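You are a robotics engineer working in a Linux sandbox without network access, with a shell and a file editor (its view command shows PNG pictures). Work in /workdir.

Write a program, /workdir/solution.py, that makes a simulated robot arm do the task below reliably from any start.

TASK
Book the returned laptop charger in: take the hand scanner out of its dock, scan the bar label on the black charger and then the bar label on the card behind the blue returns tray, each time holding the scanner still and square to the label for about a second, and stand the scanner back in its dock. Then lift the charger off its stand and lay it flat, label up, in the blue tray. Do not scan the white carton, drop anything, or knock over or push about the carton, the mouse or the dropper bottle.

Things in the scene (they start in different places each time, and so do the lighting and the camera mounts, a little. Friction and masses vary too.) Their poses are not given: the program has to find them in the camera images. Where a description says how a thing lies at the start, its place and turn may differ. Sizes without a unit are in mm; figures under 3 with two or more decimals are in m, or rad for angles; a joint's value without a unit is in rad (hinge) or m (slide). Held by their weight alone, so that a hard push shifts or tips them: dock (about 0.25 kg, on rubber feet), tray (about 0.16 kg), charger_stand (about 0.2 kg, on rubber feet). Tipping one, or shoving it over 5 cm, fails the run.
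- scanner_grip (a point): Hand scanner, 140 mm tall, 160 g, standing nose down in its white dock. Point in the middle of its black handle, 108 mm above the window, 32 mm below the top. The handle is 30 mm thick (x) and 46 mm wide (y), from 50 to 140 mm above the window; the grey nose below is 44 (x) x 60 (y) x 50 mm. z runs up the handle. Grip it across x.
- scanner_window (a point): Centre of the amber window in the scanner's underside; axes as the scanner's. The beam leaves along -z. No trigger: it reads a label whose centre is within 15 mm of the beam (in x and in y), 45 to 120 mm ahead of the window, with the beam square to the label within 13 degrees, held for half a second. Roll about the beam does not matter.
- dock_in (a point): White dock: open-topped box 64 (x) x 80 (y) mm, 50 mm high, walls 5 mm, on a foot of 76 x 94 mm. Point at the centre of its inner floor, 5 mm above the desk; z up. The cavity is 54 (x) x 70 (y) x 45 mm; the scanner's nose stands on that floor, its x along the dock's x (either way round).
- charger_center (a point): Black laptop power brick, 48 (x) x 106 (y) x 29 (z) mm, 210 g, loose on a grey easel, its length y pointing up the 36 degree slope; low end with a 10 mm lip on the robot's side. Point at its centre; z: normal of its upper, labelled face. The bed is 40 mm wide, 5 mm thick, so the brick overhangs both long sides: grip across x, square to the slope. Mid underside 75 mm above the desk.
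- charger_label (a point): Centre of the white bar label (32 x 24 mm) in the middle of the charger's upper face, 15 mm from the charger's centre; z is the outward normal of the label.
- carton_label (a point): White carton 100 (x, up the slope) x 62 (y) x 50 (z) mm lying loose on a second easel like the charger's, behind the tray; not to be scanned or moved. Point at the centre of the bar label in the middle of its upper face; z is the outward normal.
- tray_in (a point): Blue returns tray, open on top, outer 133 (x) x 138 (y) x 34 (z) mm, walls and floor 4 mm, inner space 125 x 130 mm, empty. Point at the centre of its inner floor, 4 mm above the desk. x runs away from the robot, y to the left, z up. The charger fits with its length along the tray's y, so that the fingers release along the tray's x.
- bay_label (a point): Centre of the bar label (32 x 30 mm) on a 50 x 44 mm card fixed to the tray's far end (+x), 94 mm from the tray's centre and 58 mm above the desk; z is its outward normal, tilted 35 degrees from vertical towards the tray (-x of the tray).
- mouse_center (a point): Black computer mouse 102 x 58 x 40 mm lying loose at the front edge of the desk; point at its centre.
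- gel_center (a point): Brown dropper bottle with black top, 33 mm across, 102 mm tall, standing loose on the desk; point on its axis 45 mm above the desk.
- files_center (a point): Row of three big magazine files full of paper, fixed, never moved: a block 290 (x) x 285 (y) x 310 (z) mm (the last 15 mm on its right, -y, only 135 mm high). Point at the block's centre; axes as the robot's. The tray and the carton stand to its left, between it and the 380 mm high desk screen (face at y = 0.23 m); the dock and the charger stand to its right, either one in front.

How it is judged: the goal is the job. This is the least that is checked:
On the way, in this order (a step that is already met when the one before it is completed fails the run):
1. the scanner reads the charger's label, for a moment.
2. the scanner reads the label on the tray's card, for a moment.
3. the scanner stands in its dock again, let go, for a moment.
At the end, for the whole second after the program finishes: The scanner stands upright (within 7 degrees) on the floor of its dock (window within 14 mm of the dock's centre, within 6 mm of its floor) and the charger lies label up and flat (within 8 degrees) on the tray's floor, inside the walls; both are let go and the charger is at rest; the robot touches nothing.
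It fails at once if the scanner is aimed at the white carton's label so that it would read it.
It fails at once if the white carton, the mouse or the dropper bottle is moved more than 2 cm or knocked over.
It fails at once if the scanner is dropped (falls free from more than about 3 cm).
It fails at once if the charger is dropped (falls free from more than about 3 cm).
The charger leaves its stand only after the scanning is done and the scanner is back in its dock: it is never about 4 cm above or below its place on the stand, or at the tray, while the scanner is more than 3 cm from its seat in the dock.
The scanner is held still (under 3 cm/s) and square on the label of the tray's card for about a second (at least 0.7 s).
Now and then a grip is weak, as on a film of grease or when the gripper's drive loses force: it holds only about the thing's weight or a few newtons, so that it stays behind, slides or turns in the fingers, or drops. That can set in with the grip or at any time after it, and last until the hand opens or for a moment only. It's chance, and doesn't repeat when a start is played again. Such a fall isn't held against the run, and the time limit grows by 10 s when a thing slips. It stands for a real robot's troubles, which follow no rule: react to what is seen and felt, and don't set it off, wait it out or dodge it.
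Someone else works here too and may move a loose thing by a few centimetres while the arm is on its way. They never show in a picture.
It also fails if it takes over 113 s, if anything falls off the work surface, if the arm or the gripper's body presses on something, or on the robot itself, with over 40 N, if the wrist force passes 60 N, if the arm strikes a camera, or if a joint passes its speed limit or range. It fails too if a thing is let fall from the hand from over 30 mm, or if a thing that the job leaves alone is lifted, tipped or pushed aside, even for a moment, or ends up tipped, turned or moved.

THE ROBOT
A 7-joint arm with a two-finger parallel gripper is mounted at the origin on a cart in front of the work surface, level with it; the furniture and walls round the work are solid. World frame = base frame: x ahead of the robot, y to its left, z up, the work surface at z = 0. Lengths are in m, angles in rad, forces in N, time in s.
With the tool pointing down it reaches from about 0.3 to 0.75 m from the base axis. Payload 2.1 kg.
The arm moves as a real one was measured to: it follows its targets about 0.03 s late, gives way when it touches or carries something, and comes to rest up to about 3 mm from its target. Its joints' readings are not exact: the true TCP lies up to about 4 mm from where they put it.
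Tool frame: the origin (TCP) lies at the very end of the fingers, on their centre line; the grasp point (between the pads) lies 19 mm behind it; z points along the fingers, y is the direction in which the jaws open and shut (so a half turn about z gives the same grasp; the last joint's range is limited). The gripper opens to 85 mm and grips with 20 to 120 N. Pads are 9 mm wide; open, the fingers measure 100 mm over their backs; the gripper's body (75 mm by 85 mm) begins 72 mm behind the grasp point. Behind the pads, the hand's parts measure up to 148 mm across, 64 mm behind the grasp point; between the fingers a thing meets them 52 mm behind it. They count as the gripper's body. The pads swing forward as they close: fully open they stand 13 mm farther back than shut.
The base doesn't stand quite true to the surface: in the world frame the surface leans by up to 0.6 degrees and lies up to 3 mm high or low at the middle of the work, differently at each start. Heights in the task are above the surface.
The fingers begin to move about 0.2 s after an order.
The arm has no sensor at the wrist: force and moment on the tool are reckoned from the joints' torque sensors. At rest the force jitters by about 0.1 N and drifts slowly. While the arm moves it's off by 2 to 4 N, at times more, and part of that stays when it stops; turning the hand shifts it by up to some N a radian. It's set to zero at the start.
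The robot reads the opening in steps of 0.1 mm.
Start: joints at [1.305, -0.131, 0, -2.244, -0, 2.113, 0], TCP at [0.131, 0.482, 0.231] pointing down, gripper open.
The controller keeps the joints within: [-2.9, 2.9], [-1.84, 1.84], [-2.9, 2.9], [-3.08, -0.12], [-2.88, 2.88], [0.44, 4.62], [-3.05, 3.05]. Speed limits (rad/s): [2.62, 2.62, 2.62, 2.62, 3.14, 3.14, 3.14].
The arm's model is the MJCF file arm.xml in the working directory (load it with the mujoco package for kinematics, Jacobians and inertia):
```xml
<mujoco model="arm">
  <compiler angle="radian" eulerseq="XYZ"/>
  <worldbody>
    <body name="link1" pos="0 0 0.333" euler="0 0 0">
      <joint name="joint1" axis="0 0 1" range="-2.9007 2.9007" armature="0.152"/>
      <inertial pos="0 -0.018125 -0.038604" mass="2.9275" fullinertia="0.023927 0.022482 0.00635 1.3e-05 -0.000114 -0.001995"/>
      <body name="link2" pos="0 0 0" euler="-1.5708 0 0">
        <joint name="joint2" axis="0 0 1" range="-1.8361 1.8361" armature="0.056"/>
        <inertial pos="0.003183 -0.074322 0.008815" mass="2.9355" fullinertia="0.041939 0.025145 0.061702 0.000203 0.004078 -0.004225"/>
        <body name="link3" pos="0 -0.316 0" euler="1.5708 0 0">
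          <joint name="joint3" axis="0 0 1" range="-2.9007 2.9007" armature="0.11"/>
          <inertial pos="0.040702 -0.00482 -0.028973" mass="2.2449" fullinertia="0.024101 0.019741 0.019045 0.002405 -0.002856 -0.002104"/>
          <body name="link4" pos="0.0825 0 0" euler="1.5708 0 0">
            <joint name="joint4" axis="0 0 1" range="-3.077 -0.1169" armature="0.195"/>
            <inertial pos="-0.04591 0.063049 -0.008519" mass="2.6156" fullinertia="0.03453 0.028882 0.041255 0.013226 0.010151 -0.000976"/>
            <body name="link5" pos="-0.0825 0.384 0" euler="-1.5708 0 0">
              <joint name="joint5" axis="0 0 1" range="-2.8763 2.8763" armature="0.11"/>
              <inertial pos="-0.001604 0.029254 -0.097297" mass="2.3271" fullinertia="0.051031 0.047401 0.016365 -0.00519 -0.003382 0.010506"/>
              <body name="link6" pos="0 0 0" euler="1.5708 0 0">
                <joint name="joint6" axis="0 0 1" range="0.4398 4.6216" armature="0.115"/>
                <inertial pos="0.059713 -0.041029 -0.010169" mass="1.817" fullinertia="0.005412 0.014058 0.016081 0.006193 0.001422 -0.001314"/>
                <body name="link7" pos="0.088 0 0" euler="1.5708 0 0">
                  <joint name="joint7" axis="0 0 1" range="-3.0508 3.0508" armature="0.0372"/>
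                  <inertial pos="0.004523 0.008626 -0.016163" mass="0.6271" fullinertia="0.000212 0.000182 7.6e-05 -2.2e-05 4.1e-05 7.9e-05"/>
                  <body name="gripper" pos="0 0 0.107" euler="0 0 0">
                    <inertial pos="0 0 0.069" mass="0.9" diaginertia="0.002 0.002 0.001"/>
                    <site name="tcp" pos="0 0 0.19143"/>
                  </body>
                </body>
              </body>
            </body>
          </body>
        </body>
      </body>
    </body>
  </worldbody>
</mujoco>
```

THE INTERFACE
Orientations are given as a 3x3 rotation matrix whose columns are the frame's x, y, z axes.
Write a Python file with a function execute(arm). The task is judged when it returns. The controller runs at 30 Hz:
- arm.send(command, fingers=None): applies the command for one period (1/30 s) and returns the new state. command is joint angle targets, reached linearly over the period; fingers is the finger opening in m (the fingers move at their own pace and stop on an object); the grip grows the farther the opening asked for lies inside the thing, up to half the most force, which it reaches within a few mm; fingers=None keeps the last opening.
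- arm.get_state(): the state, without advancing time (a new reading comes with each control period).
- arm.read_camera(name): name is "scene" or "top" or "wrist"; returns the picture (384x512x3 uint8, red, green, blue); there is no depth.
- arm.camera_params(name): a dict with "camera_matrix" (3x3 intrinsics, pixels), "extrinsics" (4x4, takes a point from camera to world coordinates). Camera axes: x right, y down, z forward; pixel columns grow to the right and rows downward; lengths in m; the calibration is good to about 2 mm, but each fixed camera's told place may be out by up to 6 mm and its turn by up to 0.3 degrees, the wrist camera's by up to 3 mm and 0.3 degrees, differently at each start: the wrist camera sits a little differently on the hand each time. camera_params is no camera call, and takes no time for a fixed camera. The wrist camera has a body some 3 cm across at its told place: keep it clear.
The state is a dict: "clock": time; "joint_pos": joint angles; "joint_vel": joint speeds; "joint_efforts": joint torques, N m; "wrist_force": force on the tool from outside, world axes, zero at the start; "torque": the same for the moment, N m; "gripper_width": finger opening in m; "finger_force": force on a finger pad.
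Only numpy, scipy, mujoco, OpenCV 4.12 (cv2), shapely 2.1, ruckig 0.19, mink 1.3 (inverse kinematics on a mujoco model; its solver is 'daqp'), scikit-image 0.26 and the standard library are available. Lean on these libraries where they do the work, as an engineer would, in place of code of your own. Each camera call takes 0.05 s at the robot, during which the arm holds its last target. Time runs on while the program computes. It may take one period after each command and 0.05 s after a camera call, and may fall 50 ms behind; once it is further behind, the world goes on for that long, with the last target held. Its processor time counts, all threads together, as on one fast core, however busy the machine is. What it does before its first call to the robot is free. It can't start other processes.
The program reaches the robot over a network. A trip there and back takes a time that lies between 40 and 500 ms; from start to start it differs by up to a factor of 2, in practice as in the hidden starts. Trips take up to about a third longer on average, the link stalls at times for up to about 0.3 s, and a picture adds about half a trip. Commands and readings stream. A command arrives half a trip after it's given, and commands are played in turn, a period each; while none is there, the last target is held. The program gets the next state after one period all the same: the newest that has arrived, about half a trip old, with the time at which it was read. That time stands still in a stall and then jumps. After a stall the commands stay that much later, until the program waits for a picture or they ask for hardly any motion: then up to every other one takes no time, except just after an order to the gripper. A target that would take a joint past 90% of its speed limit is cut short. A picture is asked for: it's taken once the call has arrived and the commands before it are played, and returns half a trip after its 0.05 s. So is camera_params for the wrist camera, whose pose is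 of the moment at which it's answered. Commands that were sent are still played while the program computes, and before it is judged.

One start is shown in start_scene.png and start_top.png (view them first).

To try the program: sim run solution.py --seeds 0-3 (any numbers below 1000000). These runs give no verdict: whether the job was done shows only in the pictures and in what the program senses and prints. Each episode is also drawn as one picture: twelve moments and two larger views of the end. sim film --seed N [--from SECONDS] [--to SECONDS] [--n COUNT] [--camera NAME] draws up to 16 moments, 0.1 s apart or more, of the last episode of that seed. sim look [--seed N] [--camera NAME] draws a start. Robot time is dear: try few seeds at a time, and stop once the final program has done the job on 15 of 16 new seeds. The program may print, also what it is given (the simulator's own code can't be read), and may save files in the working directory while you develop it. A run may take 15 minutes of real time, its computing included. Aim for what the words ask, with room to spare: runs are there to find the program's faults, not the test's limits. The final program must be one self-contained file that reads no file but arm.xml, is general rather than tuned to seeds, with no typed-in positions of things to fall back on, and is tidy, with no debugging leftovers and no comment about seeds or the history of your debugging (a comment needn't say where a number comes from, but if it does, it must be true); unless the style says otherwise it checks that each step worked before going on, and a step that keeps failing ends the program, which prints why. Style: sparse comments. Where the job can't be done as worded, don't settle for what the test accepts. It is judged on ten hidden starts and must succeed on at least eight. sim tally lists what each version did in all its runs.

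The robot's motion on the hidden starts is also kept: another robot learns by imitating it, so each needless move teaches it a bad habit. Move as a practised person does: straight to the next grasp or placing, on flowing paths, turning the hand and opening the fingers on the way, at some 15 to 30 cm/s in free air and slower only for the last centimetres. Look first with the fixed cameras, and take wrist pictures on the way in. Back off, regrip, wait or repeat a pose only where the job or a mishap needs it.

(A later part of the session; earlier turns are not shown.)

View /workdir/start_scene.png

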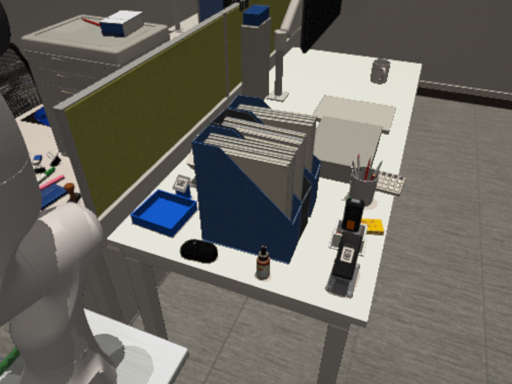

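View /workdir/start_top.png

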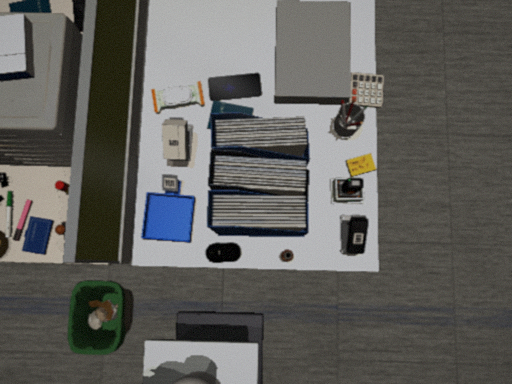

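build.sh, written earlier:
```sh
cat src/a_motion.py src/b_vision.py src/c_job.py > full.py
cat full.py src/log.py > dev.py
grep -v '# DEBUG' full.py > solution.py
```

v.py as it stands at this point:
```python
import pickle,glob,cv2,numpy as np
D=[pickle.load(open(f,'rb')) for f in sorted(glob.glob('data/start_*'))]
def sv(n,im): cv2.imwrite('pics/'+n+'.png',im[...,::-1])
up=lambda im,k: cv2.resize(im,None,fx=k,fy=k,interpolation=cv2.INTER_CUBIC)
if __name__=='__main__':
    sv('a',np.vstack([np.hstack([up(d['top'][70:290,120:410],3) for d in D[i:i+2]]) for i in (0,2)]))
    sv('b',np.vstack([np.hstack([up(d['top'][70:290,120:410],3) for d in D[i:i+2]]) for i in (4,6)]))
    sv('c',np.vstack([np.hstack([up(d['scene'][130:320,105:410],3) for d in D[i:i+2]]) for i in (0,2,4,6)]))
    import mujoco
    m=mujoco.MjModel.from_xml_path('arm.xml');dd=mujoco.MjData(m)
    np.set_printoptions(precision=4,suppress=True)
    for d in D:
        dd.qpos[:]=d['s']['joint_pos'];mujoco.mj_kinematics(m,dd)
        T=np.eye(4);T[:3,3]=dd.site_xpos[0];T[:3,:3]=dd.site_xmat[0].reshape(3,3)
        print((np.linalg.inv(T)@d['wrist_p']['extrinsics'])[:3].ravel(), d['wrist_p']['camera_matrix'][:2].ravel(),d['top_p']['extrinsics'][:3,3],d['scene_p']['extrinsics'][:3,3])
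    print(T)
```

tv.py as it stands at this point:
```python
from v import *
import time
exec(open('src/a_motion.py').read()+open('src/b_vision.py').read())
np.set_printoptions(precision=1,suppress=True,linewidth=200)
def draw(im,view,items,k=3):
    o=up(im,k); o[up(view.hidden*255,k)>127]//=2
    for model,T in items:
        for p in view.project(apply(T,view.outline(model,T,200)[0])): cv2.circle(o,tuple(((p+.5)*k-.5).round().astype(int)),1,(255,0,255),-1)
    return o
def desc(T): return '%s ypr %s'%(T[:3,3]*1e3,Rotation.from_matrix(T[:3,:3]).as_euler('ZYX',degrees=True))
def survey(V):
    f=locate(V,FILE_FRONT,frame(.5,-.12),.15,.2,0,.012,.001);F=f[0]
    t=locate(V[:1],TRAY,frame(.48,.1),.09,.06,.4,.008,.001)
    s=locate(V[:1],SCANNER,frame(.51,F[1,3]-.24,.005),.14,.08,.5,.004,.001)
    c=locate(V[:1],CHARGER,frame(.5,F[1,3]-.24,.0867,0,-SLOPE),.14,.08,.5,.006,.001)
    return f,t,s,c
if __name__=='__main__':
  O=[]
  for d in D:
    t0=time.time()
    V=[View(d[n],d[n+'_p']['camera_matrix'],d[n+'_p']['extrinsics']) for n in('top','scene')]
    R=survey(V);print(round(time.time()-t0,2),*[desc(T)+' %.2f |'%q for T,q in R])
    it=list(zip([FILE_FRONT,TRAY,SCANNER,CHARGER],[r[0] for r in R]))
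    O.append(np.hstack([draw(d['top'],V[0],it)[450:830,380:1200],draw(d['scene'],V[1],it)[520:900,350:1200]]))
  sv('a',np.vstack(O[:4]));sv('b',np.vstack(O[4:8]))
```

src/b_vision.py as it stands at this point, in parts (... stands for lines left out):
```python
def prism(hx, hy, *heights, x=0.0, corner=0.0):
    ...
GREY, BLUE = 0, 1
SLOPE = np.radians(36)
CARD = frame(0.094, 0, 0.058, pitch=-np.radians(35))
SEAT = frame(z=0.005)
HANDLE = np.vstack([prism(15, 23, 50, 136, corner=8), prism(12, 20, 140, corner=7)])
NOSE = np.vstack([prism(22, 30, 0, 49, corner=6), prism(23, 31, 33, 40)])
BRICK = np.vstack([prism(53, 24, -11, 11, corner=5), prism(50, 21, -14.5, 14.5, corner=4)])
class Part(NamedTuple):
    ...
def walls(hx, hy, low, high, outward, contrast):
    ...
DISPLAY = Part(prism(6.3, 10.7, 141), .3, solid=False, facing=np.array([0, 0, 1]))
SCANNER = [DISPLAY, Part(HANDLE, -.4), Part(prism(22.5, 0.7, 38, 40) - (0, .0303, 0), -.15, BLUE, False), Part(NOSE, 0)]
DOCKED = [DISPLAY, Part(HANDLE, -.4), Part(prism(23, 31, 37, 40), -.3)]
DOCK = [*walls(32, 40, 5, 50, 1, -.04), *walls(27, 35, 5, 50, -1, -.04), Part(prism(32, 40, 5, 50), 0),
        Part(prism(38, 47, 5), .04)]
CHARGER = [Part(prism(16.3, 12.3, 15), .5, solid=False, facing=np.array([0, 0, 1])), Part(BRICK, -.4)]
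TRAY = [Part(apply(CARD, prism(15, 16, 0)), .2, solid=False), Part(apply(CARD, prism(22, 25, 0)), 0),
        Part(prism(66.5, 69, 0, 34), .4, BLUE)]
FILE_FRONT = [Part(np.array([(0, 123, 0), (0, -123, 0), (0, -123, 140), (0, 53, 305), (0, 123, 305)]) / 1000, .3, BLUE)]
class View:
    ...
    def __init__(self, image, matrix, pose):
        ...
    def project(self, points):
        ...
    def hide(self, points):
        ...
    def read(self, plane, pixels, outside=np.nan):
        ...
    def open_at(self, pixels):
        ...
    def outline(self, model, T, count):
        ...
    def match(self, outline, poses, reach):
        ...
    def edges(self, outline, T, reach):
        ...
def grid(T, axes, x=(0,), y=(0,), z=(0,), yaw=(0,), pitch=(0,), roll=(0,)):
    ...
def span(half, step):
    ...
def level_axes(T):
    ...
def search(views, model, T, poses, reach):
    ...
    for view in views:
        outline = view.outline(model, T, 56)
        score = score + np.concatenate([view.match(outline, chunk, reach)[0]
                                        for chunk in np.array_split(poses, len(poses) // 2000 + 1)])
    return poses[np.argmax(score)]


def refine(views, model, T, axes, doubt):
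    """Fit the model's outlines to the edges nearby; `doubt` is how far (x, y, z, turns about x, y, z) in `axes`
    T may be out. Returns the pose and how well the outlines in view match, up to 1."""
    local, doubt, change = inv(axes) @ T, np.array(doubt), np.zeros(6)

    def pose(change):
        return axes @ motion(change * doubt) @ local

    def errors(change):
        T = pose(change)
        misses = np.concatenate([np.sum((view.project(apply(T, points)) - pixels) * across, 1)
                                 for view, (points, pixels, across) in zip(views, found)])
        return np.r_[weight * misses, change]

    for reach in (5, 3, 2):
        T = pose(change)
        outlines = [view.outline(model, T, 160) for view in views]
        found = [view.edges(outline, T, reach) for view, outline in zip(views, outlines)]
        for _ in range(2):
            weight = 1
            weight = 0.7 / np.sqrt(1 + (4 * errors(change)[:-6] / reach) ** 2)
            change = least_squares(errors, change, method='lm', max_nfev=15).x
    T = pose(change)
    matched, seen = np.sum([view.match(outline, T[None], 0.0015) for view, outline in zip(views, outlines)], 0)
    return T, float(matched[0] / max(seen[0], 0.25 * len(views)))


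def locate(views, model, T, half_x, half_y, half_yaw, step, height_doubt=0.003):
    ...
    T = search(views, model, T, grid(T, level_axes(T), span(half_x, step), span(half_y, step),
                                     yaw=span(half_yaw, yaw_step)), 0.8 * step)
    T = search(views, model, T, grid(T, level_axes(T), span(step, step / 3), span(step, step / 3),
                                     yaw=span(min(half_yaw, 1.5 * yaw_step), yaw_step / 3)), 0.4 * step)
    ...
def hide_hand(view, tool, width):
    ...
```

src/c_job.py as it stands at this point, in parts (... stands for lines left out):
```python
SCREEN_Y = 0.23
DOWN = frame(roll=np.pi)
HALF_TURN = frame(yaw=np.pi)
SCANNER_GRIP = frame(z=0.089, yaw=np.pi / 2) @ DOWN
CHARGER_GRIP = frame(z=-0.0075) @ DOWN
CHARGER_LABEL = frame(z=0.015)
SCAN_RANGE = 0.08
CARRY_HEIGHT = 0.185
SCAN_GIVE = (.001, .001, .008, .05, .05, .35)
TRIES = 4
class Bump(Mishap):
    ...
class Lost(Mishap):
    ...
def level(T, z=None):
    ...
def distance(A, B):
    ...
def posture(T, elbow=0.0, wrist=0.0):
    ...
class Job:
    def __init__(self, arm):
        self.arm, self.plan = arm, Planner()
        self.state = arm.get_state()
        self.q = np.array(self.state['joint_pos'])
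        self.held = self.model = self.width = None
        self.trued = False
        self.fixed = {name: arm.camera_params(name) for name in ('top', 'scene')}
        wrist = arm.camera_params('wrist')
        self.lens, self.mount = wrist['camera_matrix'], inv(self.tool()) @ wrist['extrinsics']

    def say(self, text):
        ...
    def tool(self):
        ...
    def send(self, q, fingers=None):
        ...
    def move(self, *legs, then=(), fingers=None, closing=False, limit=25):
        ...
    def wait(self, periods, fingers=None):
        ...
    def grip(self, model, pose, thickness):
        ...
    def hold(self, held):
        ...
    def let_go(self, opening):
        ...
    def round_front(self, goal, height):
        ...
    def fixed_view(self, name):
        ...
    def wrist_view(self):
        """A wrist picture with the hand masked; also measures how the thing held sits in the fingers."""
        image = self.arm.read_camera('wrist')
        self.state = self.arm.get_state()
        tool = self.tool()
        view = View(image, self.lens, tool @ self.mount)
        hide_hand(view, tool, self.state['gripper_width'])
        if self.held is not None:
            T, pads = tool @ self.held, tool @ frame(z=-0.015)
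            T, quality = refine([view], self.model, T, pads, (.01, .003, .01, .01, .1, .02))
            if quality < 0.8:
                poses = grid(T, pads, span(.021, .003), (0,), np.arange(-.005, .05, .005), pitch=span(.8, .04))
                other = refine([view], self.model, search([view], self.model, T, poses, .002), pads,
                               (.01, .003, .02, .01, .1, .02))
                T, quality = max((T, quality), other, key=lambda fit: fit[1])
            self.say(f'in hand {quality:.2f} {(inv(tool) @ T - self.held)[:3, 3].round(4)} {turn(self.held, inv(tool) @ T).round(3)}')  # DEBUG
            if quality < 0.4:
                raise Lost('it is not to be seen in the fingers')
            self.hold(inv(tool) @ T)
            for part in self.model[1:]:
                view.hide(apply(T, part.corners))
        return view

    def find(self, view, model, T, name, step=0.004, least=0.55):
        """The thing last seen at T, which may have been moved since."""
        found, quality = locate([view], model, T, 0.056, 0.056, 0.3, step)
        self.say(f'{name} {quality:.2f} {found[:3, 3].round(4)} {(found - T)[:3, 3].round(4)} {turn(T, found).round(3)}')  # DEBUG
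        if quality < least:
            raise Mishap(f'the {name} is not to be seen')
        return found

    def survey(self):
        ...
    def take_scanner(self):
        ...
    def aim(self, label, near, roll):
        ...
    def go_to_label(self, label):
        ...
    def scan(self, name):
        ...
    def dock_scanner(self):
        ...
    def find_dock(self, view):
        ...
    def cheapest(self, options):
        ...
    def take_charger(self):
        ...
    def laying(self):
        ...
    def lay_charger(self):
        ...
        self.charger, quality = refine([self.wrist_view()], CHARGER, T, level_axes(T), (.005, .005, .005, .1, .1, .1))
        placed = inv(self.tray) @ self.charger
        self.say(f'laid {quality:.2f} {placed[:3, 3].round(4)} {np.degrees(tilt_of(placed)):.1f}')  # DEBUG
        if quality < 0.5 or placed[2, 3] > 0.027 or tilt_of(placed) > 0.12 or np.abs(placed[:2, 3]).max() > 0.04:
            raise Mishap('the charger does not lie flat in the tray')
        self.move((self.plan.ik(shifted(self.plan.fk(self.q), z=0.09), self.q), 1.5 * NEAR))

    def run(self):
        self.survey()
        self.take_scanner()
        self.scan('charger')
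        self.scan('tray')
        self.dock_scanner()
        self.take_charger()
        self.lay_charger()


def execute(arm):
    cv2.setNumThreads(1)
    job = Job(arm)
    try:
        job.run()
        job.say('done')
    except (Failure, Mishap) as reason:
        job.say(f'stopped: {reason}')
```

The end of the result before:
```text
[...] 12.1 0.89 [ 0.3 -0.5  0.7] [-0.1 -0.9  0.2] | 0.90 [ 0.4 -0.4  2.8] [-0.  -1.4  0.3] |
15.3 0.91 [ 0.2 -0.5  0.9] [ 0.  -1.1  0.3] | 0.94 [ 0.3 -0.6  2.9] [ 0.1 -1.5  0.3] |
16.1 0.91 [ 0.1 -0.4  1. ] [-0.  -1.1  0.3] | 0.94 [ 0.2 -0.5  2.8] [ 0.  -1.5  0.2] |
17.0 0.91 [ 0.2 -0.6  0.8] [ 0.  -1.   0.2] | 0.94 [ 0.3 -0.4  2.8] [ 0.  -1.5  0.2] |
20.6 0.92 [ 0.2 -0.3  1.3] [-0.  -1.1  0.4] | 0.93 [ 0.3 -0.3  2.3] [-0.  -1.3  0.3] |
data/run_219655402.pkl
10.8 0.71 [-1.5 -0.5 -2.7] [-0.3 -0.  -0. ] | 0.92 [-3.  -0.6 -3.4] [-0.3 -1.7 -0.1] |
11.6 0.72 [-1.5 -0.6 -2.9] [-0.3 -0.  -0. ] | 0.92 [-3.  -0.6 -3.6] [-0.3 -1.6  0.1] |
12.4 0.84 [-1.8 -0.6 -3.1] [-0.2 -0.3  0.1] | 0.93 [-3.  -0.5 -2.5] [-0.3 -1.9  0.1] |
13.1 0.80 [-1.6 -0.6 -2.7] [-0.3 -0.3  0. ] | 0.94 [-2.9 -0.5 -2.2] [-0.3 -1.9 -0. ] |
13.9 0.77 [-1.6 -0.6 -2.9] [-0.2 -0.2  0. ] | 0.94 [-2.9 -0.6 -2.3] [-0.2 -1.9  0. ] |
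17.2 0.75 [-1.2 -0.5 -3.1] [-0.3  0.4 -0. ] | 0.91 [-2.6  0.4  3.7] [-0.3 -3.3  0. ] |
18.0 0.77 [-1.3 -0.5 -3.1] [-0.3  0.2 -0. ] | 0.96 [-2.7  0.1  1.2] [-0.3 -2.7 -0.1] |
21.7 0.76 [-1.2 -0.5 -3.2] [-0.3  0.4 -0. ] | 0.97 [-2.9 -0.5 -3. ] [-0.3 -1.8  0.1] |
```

```bash
cd /workdir; cat > t4.py <<'E'
from v import *
exec(open('full.py').read())
exec(open('tv.py').read().split('np.set_printoptions')[1].split('def survey')[0].split('\n',1)[1])
np.set_printoptions(precision=1,suppress=True,linewidth=200)
P=Planner();H0=inv(SCANNER_GRIP)
L=pickle.load(open('data/run_219655402.pkl','rb'));c,s=L['C']['wrist'];K=c['camera_matrix'];M=inv(P.fk(s['joint_pos']))@c['extrinsics']
n,im,s,k=L['I'][10];tool=P.fk(s['joint_pos']);v=View(im,K,tool@M);hide_hand(v,tool,s['gripper_width']);pads=tool@frame(z=-.015);T=tool@H0
O=[]
OLD=[DISPLAY,Part(HANDLE,-.4),Part(NOSE,-.3)]
for m,T0 in((OLD,T),(SCANNER,T),(SCANNER,T@frame(y=-.003))):
    X,q=refine([v],m,T0,pads,(.01,.003,.02,.01,.1,.02));print(q,(inv(tool)@X-H0)[:3,3]*1e3,np.degrees(turn(H0,inv(tool)@X)))
    v2=View(im,K,tool@M);O.append(draw(np.clip(im*1.8,0,255).astype('u1'),v2,[(m,X)],5)[700:1850,950:1500])
sv('a',np.hstack(O))
E
python t4.py
```

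View /workdir/pics/a.png

```text
0.884368896484375 [-1.5 -0.3 -2.2] [-0.3 -0.4  0.1]
0.7596753438313802 [-1.1 -0.5 -3.2] [-0.3  0.5 -0. ]
0.7339637438456216 [-0.6 -0.4 -2.7] [-0.3  1.  -0.1]
```

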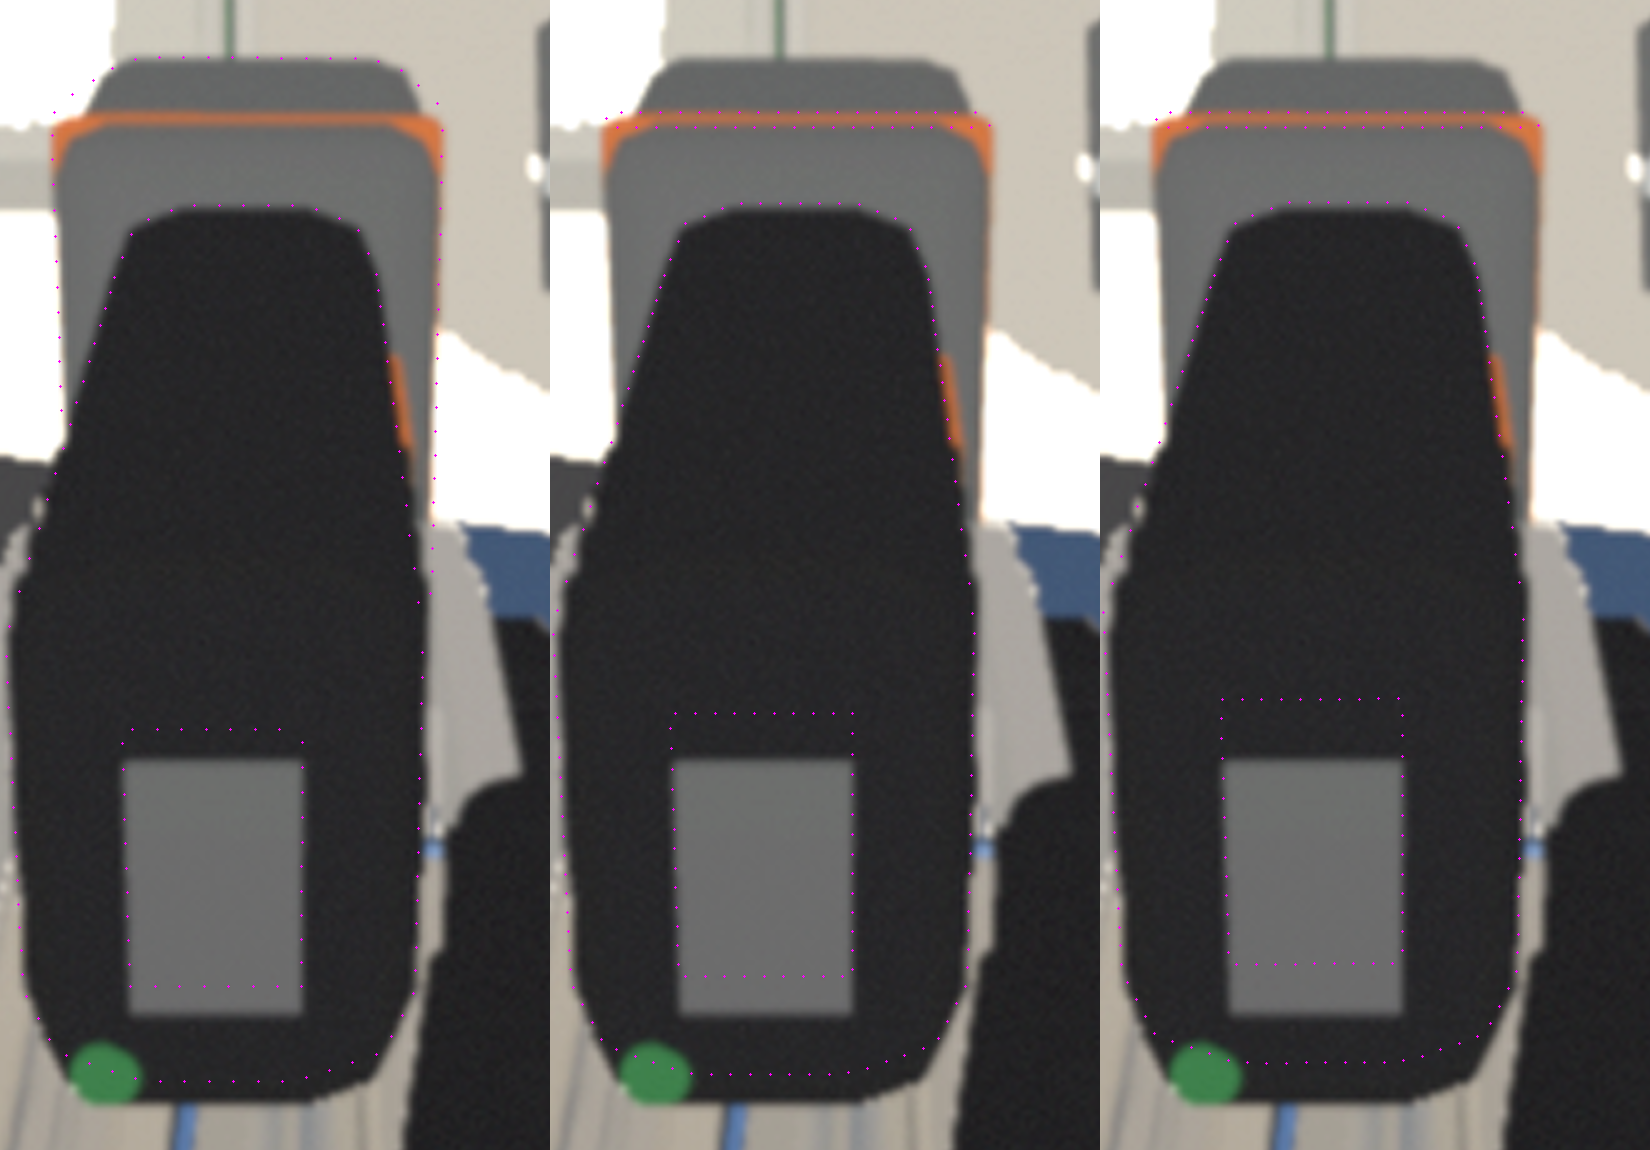

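```bash
cd /workdir; python - <<'E'
s=open('src/b_vision.py').read()
s=s.replace("for reach in (5, 3, 2):","for reach in reaches:").replace("def refine(views, model, T, axes, doubt):","def refine(views, model, T, axes, doubt, reaches=(5, 3, 2)):")
open('src/b_vision.py','w').write(s)
s=open('src/c_job.py').read()
a=s.index("            T, pads = tool @ self.held");b=s.index("            self.say(f'in hand")
s=s[:a]+'''            T, quality = self.fit_held(view, tool)
'''+s[b:]
s=s.replace('''    def find(self, view, model''','''    def fit_held(self, view, tool):
        """Pose of the thing held. Its depth is the least sure, so that is kept unless it has clearly slid."""
        T, pads, reaches = tool @ self.held, tool @ frame(z=-0.015), (10, 5, 3, 2)
        kept = refine([view], self.model, T, pads, (.005, .003, .0002, .01, .05, .02), reaches)
        poses = grid(T, pads, span(.021, .003), (0,), np.arange(-.005, .05, .005), pitch=span(.8, .04))
        free = refine([view], self.model, search([view], self.model, T, poses, .002), pads,
                      (.01, .003, .02, .01, .1, .02), reaches)
        slid = abs((free[0] - T)[:3, 3] @ tool[:3, 2]) > 0.006
        return free if free[1] > kept[1] + (-0.02 if slid else 0.1) else kept

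    def find(self, view, model''')
a=s.index("    def run(self):");b=s.index("def execute")
s=s[:a]+'''    # ------------------------------------------------------------ the whole

    def back_off(self):
        """Draw the hand up and away from whatever it was working at."""
        if self.held is None:
            self.let_go(0.074)
        here = self.plan.fk(self.q)
        reach = 0.2 - here[2, 3]
        if reach > 0.02:
            out = here @ frame(z=-0.025)
            self.move((self.plan.ik(out, self.q), NEAR), (self.plan.ik(shifted(out, z=min(reach, 0.07)), self.q, LOOSE), NEAR))

    def persist(self, name, step):
        for _ in range(TRIES):
            try:
                return step()
            except Mishap as reason:
                self.say(f'{name}: {reason}')
                if isinstance(reason, Lost):
                    self.held = None
                if self.plan.boxes:
                    self.back_off()
        raise Failure(f'{name} went wrong {TRIES} times')

    def scanning(self):
        if self.held is None:
            self.take_scanner()
        while self.unscanned:
            self.scan(self.unscanned[0])
            self.unscanned.pop(0)
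        self.dock_scanner()

    def returning(self):
        if self.held is None:
            self.take_charger()
        self.lay_charger()

    def run(self):
        self.persist('looking over the desk', self.survey)
        self.persist('scanning', self.scanning)
        self.persist('returning the charger', self.returning)


'''+s[b:]
s=s.replace("        self.trued = False\n","        self.trued = False\n        self.unscanned = ['charger', 'tray']\n")
open('src/c_job.py','w').write(s)
E
sh build.sh; sim run dev.py --seeds 1,4-8 | cut -c1-170
```

```text
seed 1: ran (34.78 s, 1.13 s of it while the program computed)
  peaks (forces smoothed over 0.04 s; joint_speed as a share of its limit): {'wrist_N': 7.33, 'joint_speed': 0.63}
  printed:
      0.6 s: tray 0.92 [ 4.516e-01  1.119e-01 -1.000e-04] [ 0.     0.    -0.079]
      0.6 s: scanner 0.95 [ 0.4372 -0.4049  0.005 ] [-0.     0.    -0.217]
      0.6 s: charger 1.00 [ 0.5824 -0.3815  0.0867] [ 0.114 -0.621  0.35 ]
      5.4 s: scanner 0.77 [ 0.4442 -0.4123  0.0043] [ 0.007  -0.0074 -0.0007] [0.    0.001 0.026]
      5.4 s: dock 0.59 [ 0.0066 -0.0032  0.0001] [ 0.     0.    -0.005]
      9.4 s: in hand 0.91 [-0.0006  0.0014 -0.0001] [ 0.007 -0.019  0.009]
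      9.4 s: charger 0.92 [ 0.5918 -0.3878  0.0874] [0.0024 0.001  0.0007] [ 0.    -0.     0.018]
      9.4 s: label at [ 0.0028  0.0043 -0.0796] 2.5
     10.2 s: in hand 0.92 [ 0.     -0.0001 -0.    ] [0.001 0.    0.002]
     10.2 s: charger 0.92 [ 0.5909 -0.3879  0.0867] [-0.0009 -0.0001 -0.0007] [ 0.    -0.    -0.003]
     10.2 s: label at [ 0.0024  0.0041 -0.0795] 2.4
     13.7 s: in hand 0.91 [-0.0001  0.     -0.    ] [-0.    -0.001  0.   ]
     13.7 s: tray 0.98 [0.4595 0.1063 0.0018] [ 0.0044 -0.0019  0.0019] [0.    0.    0.011]
     13.7 s: label at [ 0.0063 -0.0004 -0.08  ] 0.6
     14.6 s: in hand 0.91 [-0.0001 -0.     -0.    ] [ 0.    -0.     0.001]
     14.6 s: tray 0.98 [0.4594 0.1062 0.0012] [-0.0001 -0.0002 -0.0006] [ 0.  0. -0.]
     14.6 s: label at [ 0.0063 -0.0003 -0.0804] 0.7
     17.8 s: in hand 0.92 [ 0.0002  0.     -0.    ] [-0.     0.003 -0.002]
     17.8 s: dock 0.47 [0.0009 0.     0.    ] [ 0.    -0.     0.004] / 0.64 [-0.0046  0.0012  0.0001]
     21.0 s: docked 0.62 [0.0016 0.0025 0.0005] 1.9
     23.1 s: charger 0.99 [ 0.5917 -0.3929  0.0871] [ 0.0008 -0.005   0.0004] [ 0.    0.   -0.01]
     30.0 s: in hand 0.94 [0.0019 0.0023 0.0001] [0.002 0.014 0.005]
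     30.0 s: tray 0.95 [0.4608 0.1055 0.0017] [ 0.0013 -0.0007  0.0005] [ 0.    -0.    -0.004]
     32.5 s: laid 0.92 [-0.0004 -0.0031  0.0161] 2.8
     33.3 s: done
    log data/run_219774962.pkl
seed 4: ran (39.86 s, 1.06 s of it while the program computed)
  peaks (forces smoothed over 0.04 s; joint_speed as a share of its limit): {'wrist_N': 7.34, 'joint_speed': 0.59}
  printed:
      1.0 s: tray 0.93 [ 4.370e-01  1.085e-01 -2.000e-04] [0.    0.    0.038]
      1.0 s: scanner 0.94 [ 0.5779 -0.4075  0.005 ] [-0.    -0.    -0.227]
      1.0 s: charger 1.00 [ 0.434  -0.4337  0.0868] [-0.098 -0.623 -0.301]
      6.5 s: scanner 0.83 [ 0.5867 -0.4107  0.0038] [ 0.0087 -0.0032 -0.0012] [0.    0.001 0.012]
      6.5 s: dock 0.86 [ 0.002  -0.0008  0.    ] [ 0.     0.    -0.012]
     11.5 s: in hand 0.86 [-0.0013  0.     -0.0001] [ 0.002 -0.024  0.003]
     11.5 s: charger 0.97 [ 0.4472 -0.4403  0.087 ] [ 0.0044 -0.0033  0.0002] [ 0.   -0.    0.03]
     11.5 s: label at [ 0.0075  0.002  -0.0825] 3.0
     12.3 s: in hand 0.86 [-0.      0.0001 -0.    ] [-0.001  0.     0.001]
     12.3 s: charger 0.96 [ 0.4497 -0.4373  0.0866] [ 0.0025  0.0029 -0.0003] [ 0.    -0.     0.006]
     12.3 s: label at [ 0.0027  0.0039 -0.0798] 0.4
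     13.2 s: in hand 0.86 [ 0.  0. -0.] [-0.  0.  0.]
     13.2 s: charger 0.96 [ 0.4467 -0.4398  0.0866] [-0.003  -0.0025 -0.0001] [ 0.    -0.    -0.006]
     13.2 s: label at [ 0.0011  0.0009 -0.0785] 0.3
     16.6 s: in hand 0.85 [-0. -0. -0.] [0. 0. 0.]
     16.6 s: tray 0.97 [ 0.4445  0.1064 -0.002 ] [ 0.0031 -0.0004 -0.0018] [0.    0.    0.012]
     16.6 s: label at [ 0.0042  0.0009 -0.0821] 2.1
     17.6 s: in hand 0.85 [-0. -0. -0.] [0. 0. 0.]
     17.6 s: tray 0.97 [ 0.4451  0.1066 -0.0013] [0.0007 0.0001 0.0007] [ 0.    -0.     0.001]
     17.6 s: label at [ 0.005  0.001 -0.082] 2.1
     21.3 s: in hand 0.88 [ 0.     -0.0001 -0.    ] [0.001 0.001 0.001]
     21.3 s: dock 0.89 [0.0004 0.0006 0.    ] [0.    0.    0.002] / 0.89 [0.0004 0.0006 0.    ]
     24.7 s: docked 0.58 [0.0018 0.0027 0.0007] 2.0
     27.2 s: charger 1.00 [ 0.4457 -0.4408  0.088 ] [-0.001  -0.001   0.0014] [-0.    -0.    -0.008]
     34.3 s: in hand 0.74 [0.002 0.    0.   ] [ 0.001 -0.025  0.   ]
     34.3 s: tray 0.95 [0.4432 0.1062 0.0007] [-0.0019 -0.0004  0.002 ] [ 0.  0. -0.]
     37.0 s: laid 0.72 [0.0001 0.0055 0.0159] 2.4
     38.1 s: done
    log data/run_219782107.pkl
seed 5: ran (36.36 s, 1.11 s of it while the program computed)
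  peaks (forces smoothed over 0.04 s; joint_speed as a share of its limit): {'wrist_N': 6.1, 'joint_speed': 0.57}
  printed:
      0.8 s: tray 0.90 [ 5.133e-01  9.860e-02 -2.000e-04] [ 0.    -0.     0.043]
      0.8 s: scanner 0.95 [ 0.5835 -0.3993  0.005 ] [-0.     0.     0.119]
      0.8 s: charger 1.00 [ 0.4363 -0.3864  0.0867] [-0.067 -0.626 -0.206]
      6.0 s: scanner 0.90 [ 0.5873 -0.4046  0.0015] [ 0.0038 -0.0053 -0.0035] [ 0.    -0.002  0.029]
      6.0 s: dock 0.70 [-0.0012 -0.0006  0.    ] [ 0.001 -0.    -0.016]
     10.7 s: in hand 0.87 [0.0017 0.     0.    ] [-0.002  0.009  0.002]
     10.7 s: charger 1.00 [ 0.4411 -0.3921  0.0808] [ 0.001  -0.0004 -0.006 ] [ 0.    -0.     0.019]
     10.7 s: label at [-0.0001 -0.0033 -0.0851] 0.9
     11.5 s: in hand 0.87 [-0.0001  0.0001  0.    ] [-0.001 -0.002  0.001]
     11.5 s: charger 1.00 [ 0.4418 -0.392   0.079 ] [ 0.0008  0.0002 -0.0018] [ 0.    -0.    -0.004]
     11.5 s: label at [-0.0007 -0.0028 -0.087 ] 0.9
     14.7 s: in hand 0.87 [-0. -0.  0.] [ 0.    -0.001  0.001]
     14.7 s: tray 0.98 [ 0.5152  0.0972 -0.0017] [-0.      0.0012 -0.0015] [ 0.    -0.     0.008]
     14.7 s: label at [ 0.0006  0.0016 -0.0819] 1.6
     15.5 s: in hand 0.87 [0. 0. 0.] [-0. -0. -0.]
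     15.5 s: tray 0.98 [ 0.5152  0.0969 -0.0019] [-0.0001 -0.0003 -0.0002] [ 0. -0.  0.]
     15.5 s: label at [ 0.0008  0.0014 -0.0819] 1.6
     19.2 s: in hand 0.87 [0.     0.0001 0.    ] [-0.    -0.    -0.001]
     19.2 s: dock 0.96 [ 0.0008 -0.0002  0.    ] [ 0.    -0.     0.003] / 0.96 [ 0.0008 -0.0002  0.    ]
     22.4 s: docked 0.67 [ 0.0007 -0.0004 -0.0026] 0.5
     25.0 s: charger 0.90 [ 0.4421 -0.3897  0.0801] [0.0003 0.0022 0.0011] [ 0.     0.    -0.013]
     31.6 s: in hand 0.78 [ 0.0023 -0.0003  0.0001] [ 0.001 -0.01   0.002]
     31.6 s: tray 0.93 [5.158e-01 9.900e-02 1.000e-04] [0.0006 0.0021 0.002 ] [ 0.001 -0.    -0.002]
     34.1 s: laid 0.86 [-0.0021 -0.0061  0.0164] 1.6
     34.9 s: done
    log data/run_219778571.pkl
seed 6: ran (39.35 s, 1.17 s of it while the program computed)
  peaks (forces smoothed over 0.04 s; joint_speed as a share of its limit): {'wrist_N': 6.15, 'joint_speed': 0.62}
  printed:
      0.9 s: tray 0.89 [ 4.753e-01  1.070e-01 -1.000e-04] [ 0.     0.    -0.099]
      0.9 s: scanner 0.90 [ 0.5925 -0.4057  0.005 ] [ 0.    0.   -0.17]
      0.9 s: charger 1.00 [ 0.451  -0.4089  0.0868] [-0.085 -0.624 -0.262]
      6.2 s: scanner 0.77 [ 0.5912 -0.4025  0.0051] [-0.0014  0.0033  0.0001] [0.    0.001 0.03 ]
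      6.2 s: dock 0.46 [-0.0068 -0.0009 -0.    ] [0.    0.    0.016]
     11.2 s: in hand 0.97 [-0.0017 -0.0001 -0.0001] [-0.003 -0.031  0.   ]
     11.2 s: charger 1.00 [ 0.4554 -0.4078  0.0891] [ 0.0057 -0.0022  0.0024] [ 0.    -0.     0.017]
     11.2 s: label at [ 0.0085  0.005  -0.0811] 2.8
     12.0 s: in hand 0.97 [ 0.      0.0001 -0.    ] [-0.001  0.001  0.002]
     12.0 s: charger 1.00 [ 0.4539 -0.4067  0.0876] [-0.0015  0.0011 -0.0015] [ 0.    -0.    -0.013]
     12.0 s: label at [-0.0003  0.0013 -0.0794] 0.5
     13.0 s: in hand 0.97 [-0.0001 -0.     -0.    ] [ 0.    -0.001  0.001]
     13.0 s: charger 1.00 [ 0.4531 -0.4078  0.088 ] [-0.0008 -0.0011  0.0004] [ 0.    -0.     0.006]
     13.0 s: label at [-0.0003 -0.0001 -0.0787] 0.3
     16.4 s: in hand 0.96 [ 0.  0. -0.] [-0.     0.001 -0.   ]
     16.4 s: tray 0.96 [0.4752 0.1094 0.0011] [0.0006 0.0008 0.0012] [0.    0.    0.005]
     16.4 s: label at [ 0.0024  0.001  -0.0785] 0.8
     17.5 s: in hand 0.96 [ 0.      0.     -0.0001] [-0.     0.001  0.   ]
     17.5 s: tray 0.96 [0.4754 0.1092 0.0009] [ 0.0002 -0.0002 -0.0002] [ 0.  0. -0.]
     17.5 s: label at [ 0.0024  0.0007 -0.0788] 0.8
     21.4 s: in hand 0.96 [ 0.     -0.0001 -0.    ] [0.001 0.    0.002]
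     21.4 s: dock 0.49 [-0.0001 -0.0006  0.    ] [0.    0.    0.004] / 0.87 [ 0.0087 -0.0015  0.0002]
     24.8 s: docked 0.58 [0.001  0.0018 0.003 ] 1.0
     27.3 s: charger 0.95 [ 0.4528 -0.4088  0.0904] [-0.0003 -0.0009  0.0024] [ 0.    -0.    -0.001]
     34.3 s: in hand 0.95 [ 0.0024 -0.0006 -0.    ] [ 0.002  0.014 -0.007]
     34.3 s: tray 0.94 [0.4766 0.1082 0.0056] [ 0.0013 -0.001   0.0047] [ 0.001  0.    -0.002]
     37.0 s: laid 0.93 [-0.0009  0.0013  0.0152] 1.9
     37.8 s: done
    log data/run_219780915.pkl
seed 7: ran (36.38 s, 1.23 s of it while the program computed)
  peaks (forces smoothed over 0.04 s; joint_speed as a share of its limit): {'wrist_N': 6.21, 'joint_speed': 0.6}
  printed:
      0.9 s: tray 0.91 [ 4.869e-01  9.160e-02 -1.000e-04] [ 0.    -0.    -0.078]
      0.9 s: scanner 0.96 [ 0.4214 -0.4015  0.005 ] [-0.    -0.    -0.324]
      0.9 s: charger 1.00 [ 0.5375 -0.4378  0.0867] [-0.078 -0.625 -0.239]
      5.7 s: scanner 0.89 [ 0.4212 -0.4027  0.0016] [-0.0002 -0.0012 -0.0034] [-0.    -0.002  0.016]
      5.7 s: dock 0.65 [-0.0016  0.      0.    ] [ 0.   -0.   -0.02]
      9.8 s: in hand 0.92 [ 0.0003  0.0007 -0.0001] [ 0.005 -0.009  0.001]
      9.8 s: charger 1.00 [ 0.5395 -0.4407  0.0853] [ 0.0022 -0.0016 -0.0015] [ 0.    -0.     0.044]
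      9.8 s: label at [ 0.0026  0.0009 -0.0816] 2.8
     10.7 s: in hand 0.92 [ 0.     -0.0001 -0.0001] [ 0.001  0.001 -0.   ]
     10.7 s: charger 1.00 [ 0.5394 -0.4406  0.0843] [-0.0001  0.0001 -0.0009] [ 0. -0.  0.]
     10.7 s: label at [ 0.0022  0.0006 -0.0823] 2.8
     14.3 s: in hand 0.92 [-0.0001  0.0001 -0.0001] [ 0.    -0.001 -0.006]
     14.3 s: tray 0.96 [0.4869 0.0917 0.0019] [0.0002 0.0007 0.002 ] [-0.    -0.     0.004]
     14.3 s: label at [ 0.0025  0.0009 -0.0776] 0.9
     15.3 s: in hand 0.92 [ 0.     -0.     -0.0001] [ 0.     0.001 -0.001]
     15.3 s: tray 0.96 [0.4871 0.0913 0.0016] [ 0.0002 -0.0003 -0.0003] [-0. -0.  0.]
     15.3 s: label at [ 0.0027  0.0006 -0.0779] 0.9
     18.6 s: in hand 0.93 [-0.0001 -0.0001 -0.0001] [ 0.002 -0.     0.007]
     18.6 s: dock 0.85 [0.0014 0.0001 0.0001] [ 0.    -0.    -0.009] / 0.85 [0.0015 0.0001 0.0001]
     21.9 s: docked 0.75 [ 0.0009 -0.0002  0.0001] 0.4
     24.5 s: charger 1.00 [ 0.5342 -0.4431  0.0838] [-0.0052 -0.0025 -0.0006] [ 0.     0.    -0.038]
     31.5 s: in hand 0.71 [-0.0011  0.0009 -0.0025] [-0.001  0.024 -0.009]
     31.5 s: tray 0.93 [0.4862 0.0882 0.0038] [-0.0009 -0.0031  0.0023] [ 0.001 -0.001 -0.006]
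     34.0 s: laid 0.81 [-0.0004 -0.0029  0.0152] 2.4
     34.8 s: done
    log data/run_219811197.pkl
seed 8: ran (37.38 s, 1.12 s of it while the program computed)
  peaks (forces smoothed over 0.04 s; joint_speed as a share of its limit): {'wrist_N': 8.1, 'joint_speed': 0.63}; upsets: ['tray was moved 16 mm at 31.8 s']
  printed:
      0.8 s: tray 0.88 [ 4.397e-01  1.132e-01 -2.000e-04] [ 0.    -0.    -0.045]
      0.8 s: scanner 0.95 [ 0.5882 -0.3831  0.005 ] [ 0.     0.    -0.113]
      0.8 s: charger 1.00 [ 0.4436 -0.3806  0.0867] [ 0.043 -0.627  0.132]
      6.3 s: scanner 0.91 [ 0.5916 -0.3818  0.0045] [ 0.0034  0.0014 -0.0005] [-0.     0.     0.011]
      6.3 s: dock 0.50 [0.0001 0.0023 0.    ] [ 0.    -0.     0.006]
     11.0 s: in hand 0.85 [ 0.0003  0.0006 -0.    ] [ 0.003 -0.013 -0.   ]
     11.0 s: charger 1.00 [ 0.4484 -0.3784  0.0847] [ 0.0015  0.0009 -0.002 ] [ 0.    -0.    -0.011]
     11.0 s: label at [ 0.0027  0.002  -0.0816] 2.0
     12.0 s: in hand 0.86 [-0. -0. -0.] [ 0.    -0.    -0.001]
     12.0 s: charger 1.00 [ 0.4485 -0.3783  0.0844] [ 0.0001  0.0001 -0.0003] [ 0. -0.  0.]
     12.0 s: label at [ 0.0026  0.0021 -0.0819] 2.0
     15.2 s: in hand 0.87 [-0.  0. -0.] [-0.     0.     0.001]
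     15.2 s: tray 0.96 [ 0.4417  0.1154 -0.001 ] [ 0.0003  0.0015 -0.0009] [-0.     0.     0.007]
     15.2 s: label at [ 0.0018  0.0025 -0.0793] 1.3
     16.1 s: in hand 0.87 [-0.  0. -0.] [-0. -0.  0.]
     16.1 s: tray 0.97 [ 0.442   0.1157 -0.0014] [ 0.0003  0.0002 -0.0004] [-0.    -0.    -0.001]
     16.1 s: label at [ 0.0018  0.0026 -0.0798] 1.3
     19.8 s: in hand 0.90 [ 0.      0.0001 -0.    ] [-0.  0. -0.]
     19.8 s: dock 0.92 [ 0.0015 -0.0004  0.0001] [ 0.    -0.     0.001] / 0.92 [ 0.0016 -0.0004  0.0001]
     23.1 s: docked 0.71 [ 0.0003 -0.0001 -0.0004] 0.9
     25.5 s: charger 0.92 [ 0.4486 -0.3815  0.0875] [ 0.0001 -0.0032  0.0031] [-0.     0.    -0.013]
     32.4 s: in hand 0.70 [0.0011 0.0011 0.0001] [ 0.003 -0.021 -0.003]
     32.4 s: tray 0.93 [0.4516 0.128  0.0008] [0.0096 0.0124 0.0022] [-0.    -0.    -0.001]
     35.0 s: laid 0.77 [-0.0009 -0.0003  0.0154] 2.4
     35.8 s: done
    log data/run_219815686.pkl
seed 1 drawn, picture: /workdir/pics/film_19_1.png
seed 4 drawn, picture: /workdir/pics/film_19_4.png
seed 5 drawn, picture: /workdir/pics/film_19_5.png
seed 6 drawn, picture: /workdir/pics/film_19_6.png
seed 7 drawn, picture: /workdir/pics/film_19_7.png
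seed 8 drawn, picture: /workdir/pics/film_19_8.png
6 run
```

```bash
cd /workdir; cat > at.py <<'E'
import pickle,sys
exec(open('full.py').read());np.set_printoptions(precision=3,suppress=True,linewidth=200);P=Planner()
L=pickle.load(open('data/run_%s.pkl'%sys.argv[1],'rb'));a,b=float(sys.argv[2]),float(sys.argv[3]);n=int(sys.argv[4]) if len(sys.argv)>4 else 1
for q,f,s in L['S'][::n]:
    if a<=s['clock']<=b:print('%.2f'%s['clock'],f,P.fk(q)[:3,3],P.fk(s['joint_pos'])[:3,3],s['wrist_force'].round(1),'%.1f %.1f'%(s['gripper_width']*1e3,s['finger_force']))
E
python at.py 219655328 14.85 14.95; python at.py 219654094 15.95 16.05; python at.py 219815686 31.75 31.85; python at.py 219815686 32.8 35.2 3;python at.py 219815686 21 23.2 3
```

View /workdir/pics/film_19_7.png

```text
14.88 0.0 [0.454 0.087 0.198] [0.446 0.084 0.201] [ 0.6 -0.2 -1.2] 28.7 59.2
15.97 0.0 [0.445 0.1   0.217] [0.36  0.03  0.265] [-0.4 -1.9 -1.9] 28.7 59.1
16.00 0.0 [0.451 0.103 0.213] [0.363 0.038 0.263] [-1.  -0.1 -4.2] 28.7 59.1
16.02 0.0 [0.456 0.105 0.209] [0.365 0.041 0.262] [-4.3 -1.1 -4.3] 28.7 59.1
16.05 0.0 [0.46  0.106 0.206] [0.37  0.048 0.259] [-1.  -1.1 -3. ] 28.7 59.1
31.75 0.0 [0.442 0.112 0.137] [0.44  0.111 0.185] [ 1.9  2.1 -1.9] 44.6 64.0
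31.78 0.0 [0.441 0.112 0.134] [0.44  0.111 0.177] [ 0.2 -1.  -0.6] 44.6 64.0
31.82 0.0 [0.441 0.112 0.132] [0.44  0.111 0.168] [ 1.5 -0.5 -1.4] 44.6 64.0
31.84 0.0 [0.441 0.112 0.131] [0.44  0.112 0.162] [ 0.6  1.8 -1.8] 44.6 64.0
32.86 0.0 [0.443 0.113 0.119] [0.441 0.112 0.128] [ 0.2 -0.3 -2.6] 44.6 64.0
32.94 0.0 [0.444 0.113 0.109] [0.441 0.111 0.127] [ 0.7  0.8 -1.2] 44.6 64.0
33.04 0.0 [0.446 0.115 0.097] [0.44  0.111 0.123] [2.  1.7 0. ] 44.6 64.0
33.16 0.0 [0.448 0.116 0.085] [0.442 0.112 0.113] [ 3.7  0.  -0.8] 44.6 64.1
33.26 0.0 [0.45  0.118 0.074] [0.443 0.113 0.101] [ 0.5 -0.4 -1.3] 44.6 64.1
33.32 0.0 [0.451 0.121 0.064] [0.445 0.114 0.094] [ 1.   0.5 -1.6] 44.6 64.1
33.44 0.0 [0.451 0.123 0.054] [0.449 0.115 0.08 ] [ 0.8  0.2 -1.4] 44.6 64.1
33.56 0.0 [0.451 0.123 0.045] [0.45  0.12  0.067] [ 1.   0.2 -1.3] 44.6 64.0
33.66 0.0 [0.451 0.123 0.036] [0.449 0.122 0.059] [ 1.3  0.8 -2.1] 44.6 64.0
33.76 0.0 [0.451 0.123 0.028] [0.45  0.122 0.051] [ 2.7 -0.9  1.9] 44.6 64.0
33.82 0.0 [0.451 0.123 0.023] [0.449 0.122 0.045] [ 1.8  1.7 -0.7] 44.6 64.0
33.96 0.0 [0.451 0.123 0.018] [0.449 0.123 0.031] [ 3.1 -0.5 -1.5] 44.6 64.1
34.04 0.0 [0.451 0.123 0.015] [0.449 0.123 0.026] [ 1.6  1.3 -2.4] 44.6 64.1
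34.15 0.0 [0.45  0.123 0.013] [0.449 0.123 0.021] [ 0.8 -0.9 -0.8] 44.6 64.1
34.25 0.0 [0.45  0.123 0.012] [0.449 0.123 0.017] [1.7 0.8 0.9] 44.6 64.1
34.36 0.0 [0.45  0.123 0.012] [0.449 0.122 0.014] [ 1.   1.7 -0.6] 44.6 64.1
34.46 0.072 [0.45  0.123 0.012] [0.449 0.122 0.012] [ 0.7  1.4 -0.5] 44.6 64.1
34.56 0.072 [0.45  0.123 0.012] [0.449 0.122 0.012] [ 1.4  2.5 -0. ] 44.6 64.1
34.66 0.072 [0.45  0.123 0.012] [0.449 0.122 0.012] [ 1.9  2.  -1.2] 44.6 64.1
35.08 0.072 [0.45  0.123 0.013] [0.45  0.122 0.012] [2.4 0.9 0.1] 72.0 0.0
35.20 0.072 [0.45  0.124 0.021] [0.45  0.122 0.012] [2.4 1.  0.2] 72.0 0.0
21.03 0.0 [ 0.592 -0.382  0.153] [ 0.588 -0.381  0.178] [ 0.4  1.1 -1.1] 28.7 59.2
21.13 0.0 [ 0.592 -0.382  0.147] [ 0.591 -0.381  0.163] [ 1.2  0.4 -3. ] 28.7 59.2
21.23 0.0 [ 0.592 -0.382  0.143] [ 0.592 -0.382  0.153] [ 1.8  1.4 -2.8] 28.7 59.2
21.33 0.0 [ 0.592 -0.382  0.139] [ 0.592 -0.382  0.147] [ 1.4  1.4 -2.8] 28.7 59.2
21.43 0.0 [ 0.592 -0.382  0.135] [ 0.592 -0.382  0.144] [ 1.6  1.8 -1.3] 28.7 59.2
21.53 0.0 [ 0.592 -0.382  0.13 ] [ 0.592 -0.382  0.141] [ 3.   1.1 -3.7] 28.7 59.2
21.64 0.0 [ 0.592 -0.382  0.123] [ 0.592 -0.382  0.136] [ 0.6  0.4 -1.8] 28.7 59.2
21.71 0.0 [ 0.592 -0.382  0.116] [ 0.592 -0.382  0.133] [ 0.6  0.8 -0.8] 28.7 59.2
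21.83 0.0 [ 0.592 -0.382  0.109] [ 0.592 -0.382  0.126] [ 0.7  1.8 -1.8] 28.7 59.2
21.92 0.0 [ 0.592 -0.382  0.103] [ 0.592 -0.382  0.121] [ 0.3 -2.2  0.4] 28.7 59.2
22.02 0.0 [ 0.592 -0.382  0.099] [ 0.592 -0.382  0.112] [ 0.9  2.  -1.2] 28.7 59.2
22.12 0.0 [ 0.592 -0.382  0.095] [ 0.592 -0.382  0.105] [-1.5 -0.8 -0.1] 28.7 59.2
22.23 0.0 [ 0.592 -0.382  0.094] [ 0.592 -0.382  0.099] [-0.4  0.9 -1.2] 28.7 59.2
22.34 0.0 [ 0.592 -0.382  0.093] [ 0.592 -0.382  0.095] [ 1.3  1.8 -2.2] 28.7 59.2
22.43 0.0 [ 0.592 -0.382  0.093] [ 0.592 -0.382  0.094] [ 2.4  2.3 -1.7] 28.7 59.3
22.54 0.068 [ 0.592 -0.382  0.094] [ 0.592 -0.382  0.094] [1.6 2.8 0.9] 28.7 59.6
22.64 0.068 [ 0.592 -0.382  0.094] [ 0.592 -0.382  0.094] [1.9 2.5 1.4] 28.7 59.6
22.74 0.068 [ 0.592 -0.382  0.094] [ 0.592 -0.382  0.094] [1.5 2.4 1.4] 28.7 59.6
```

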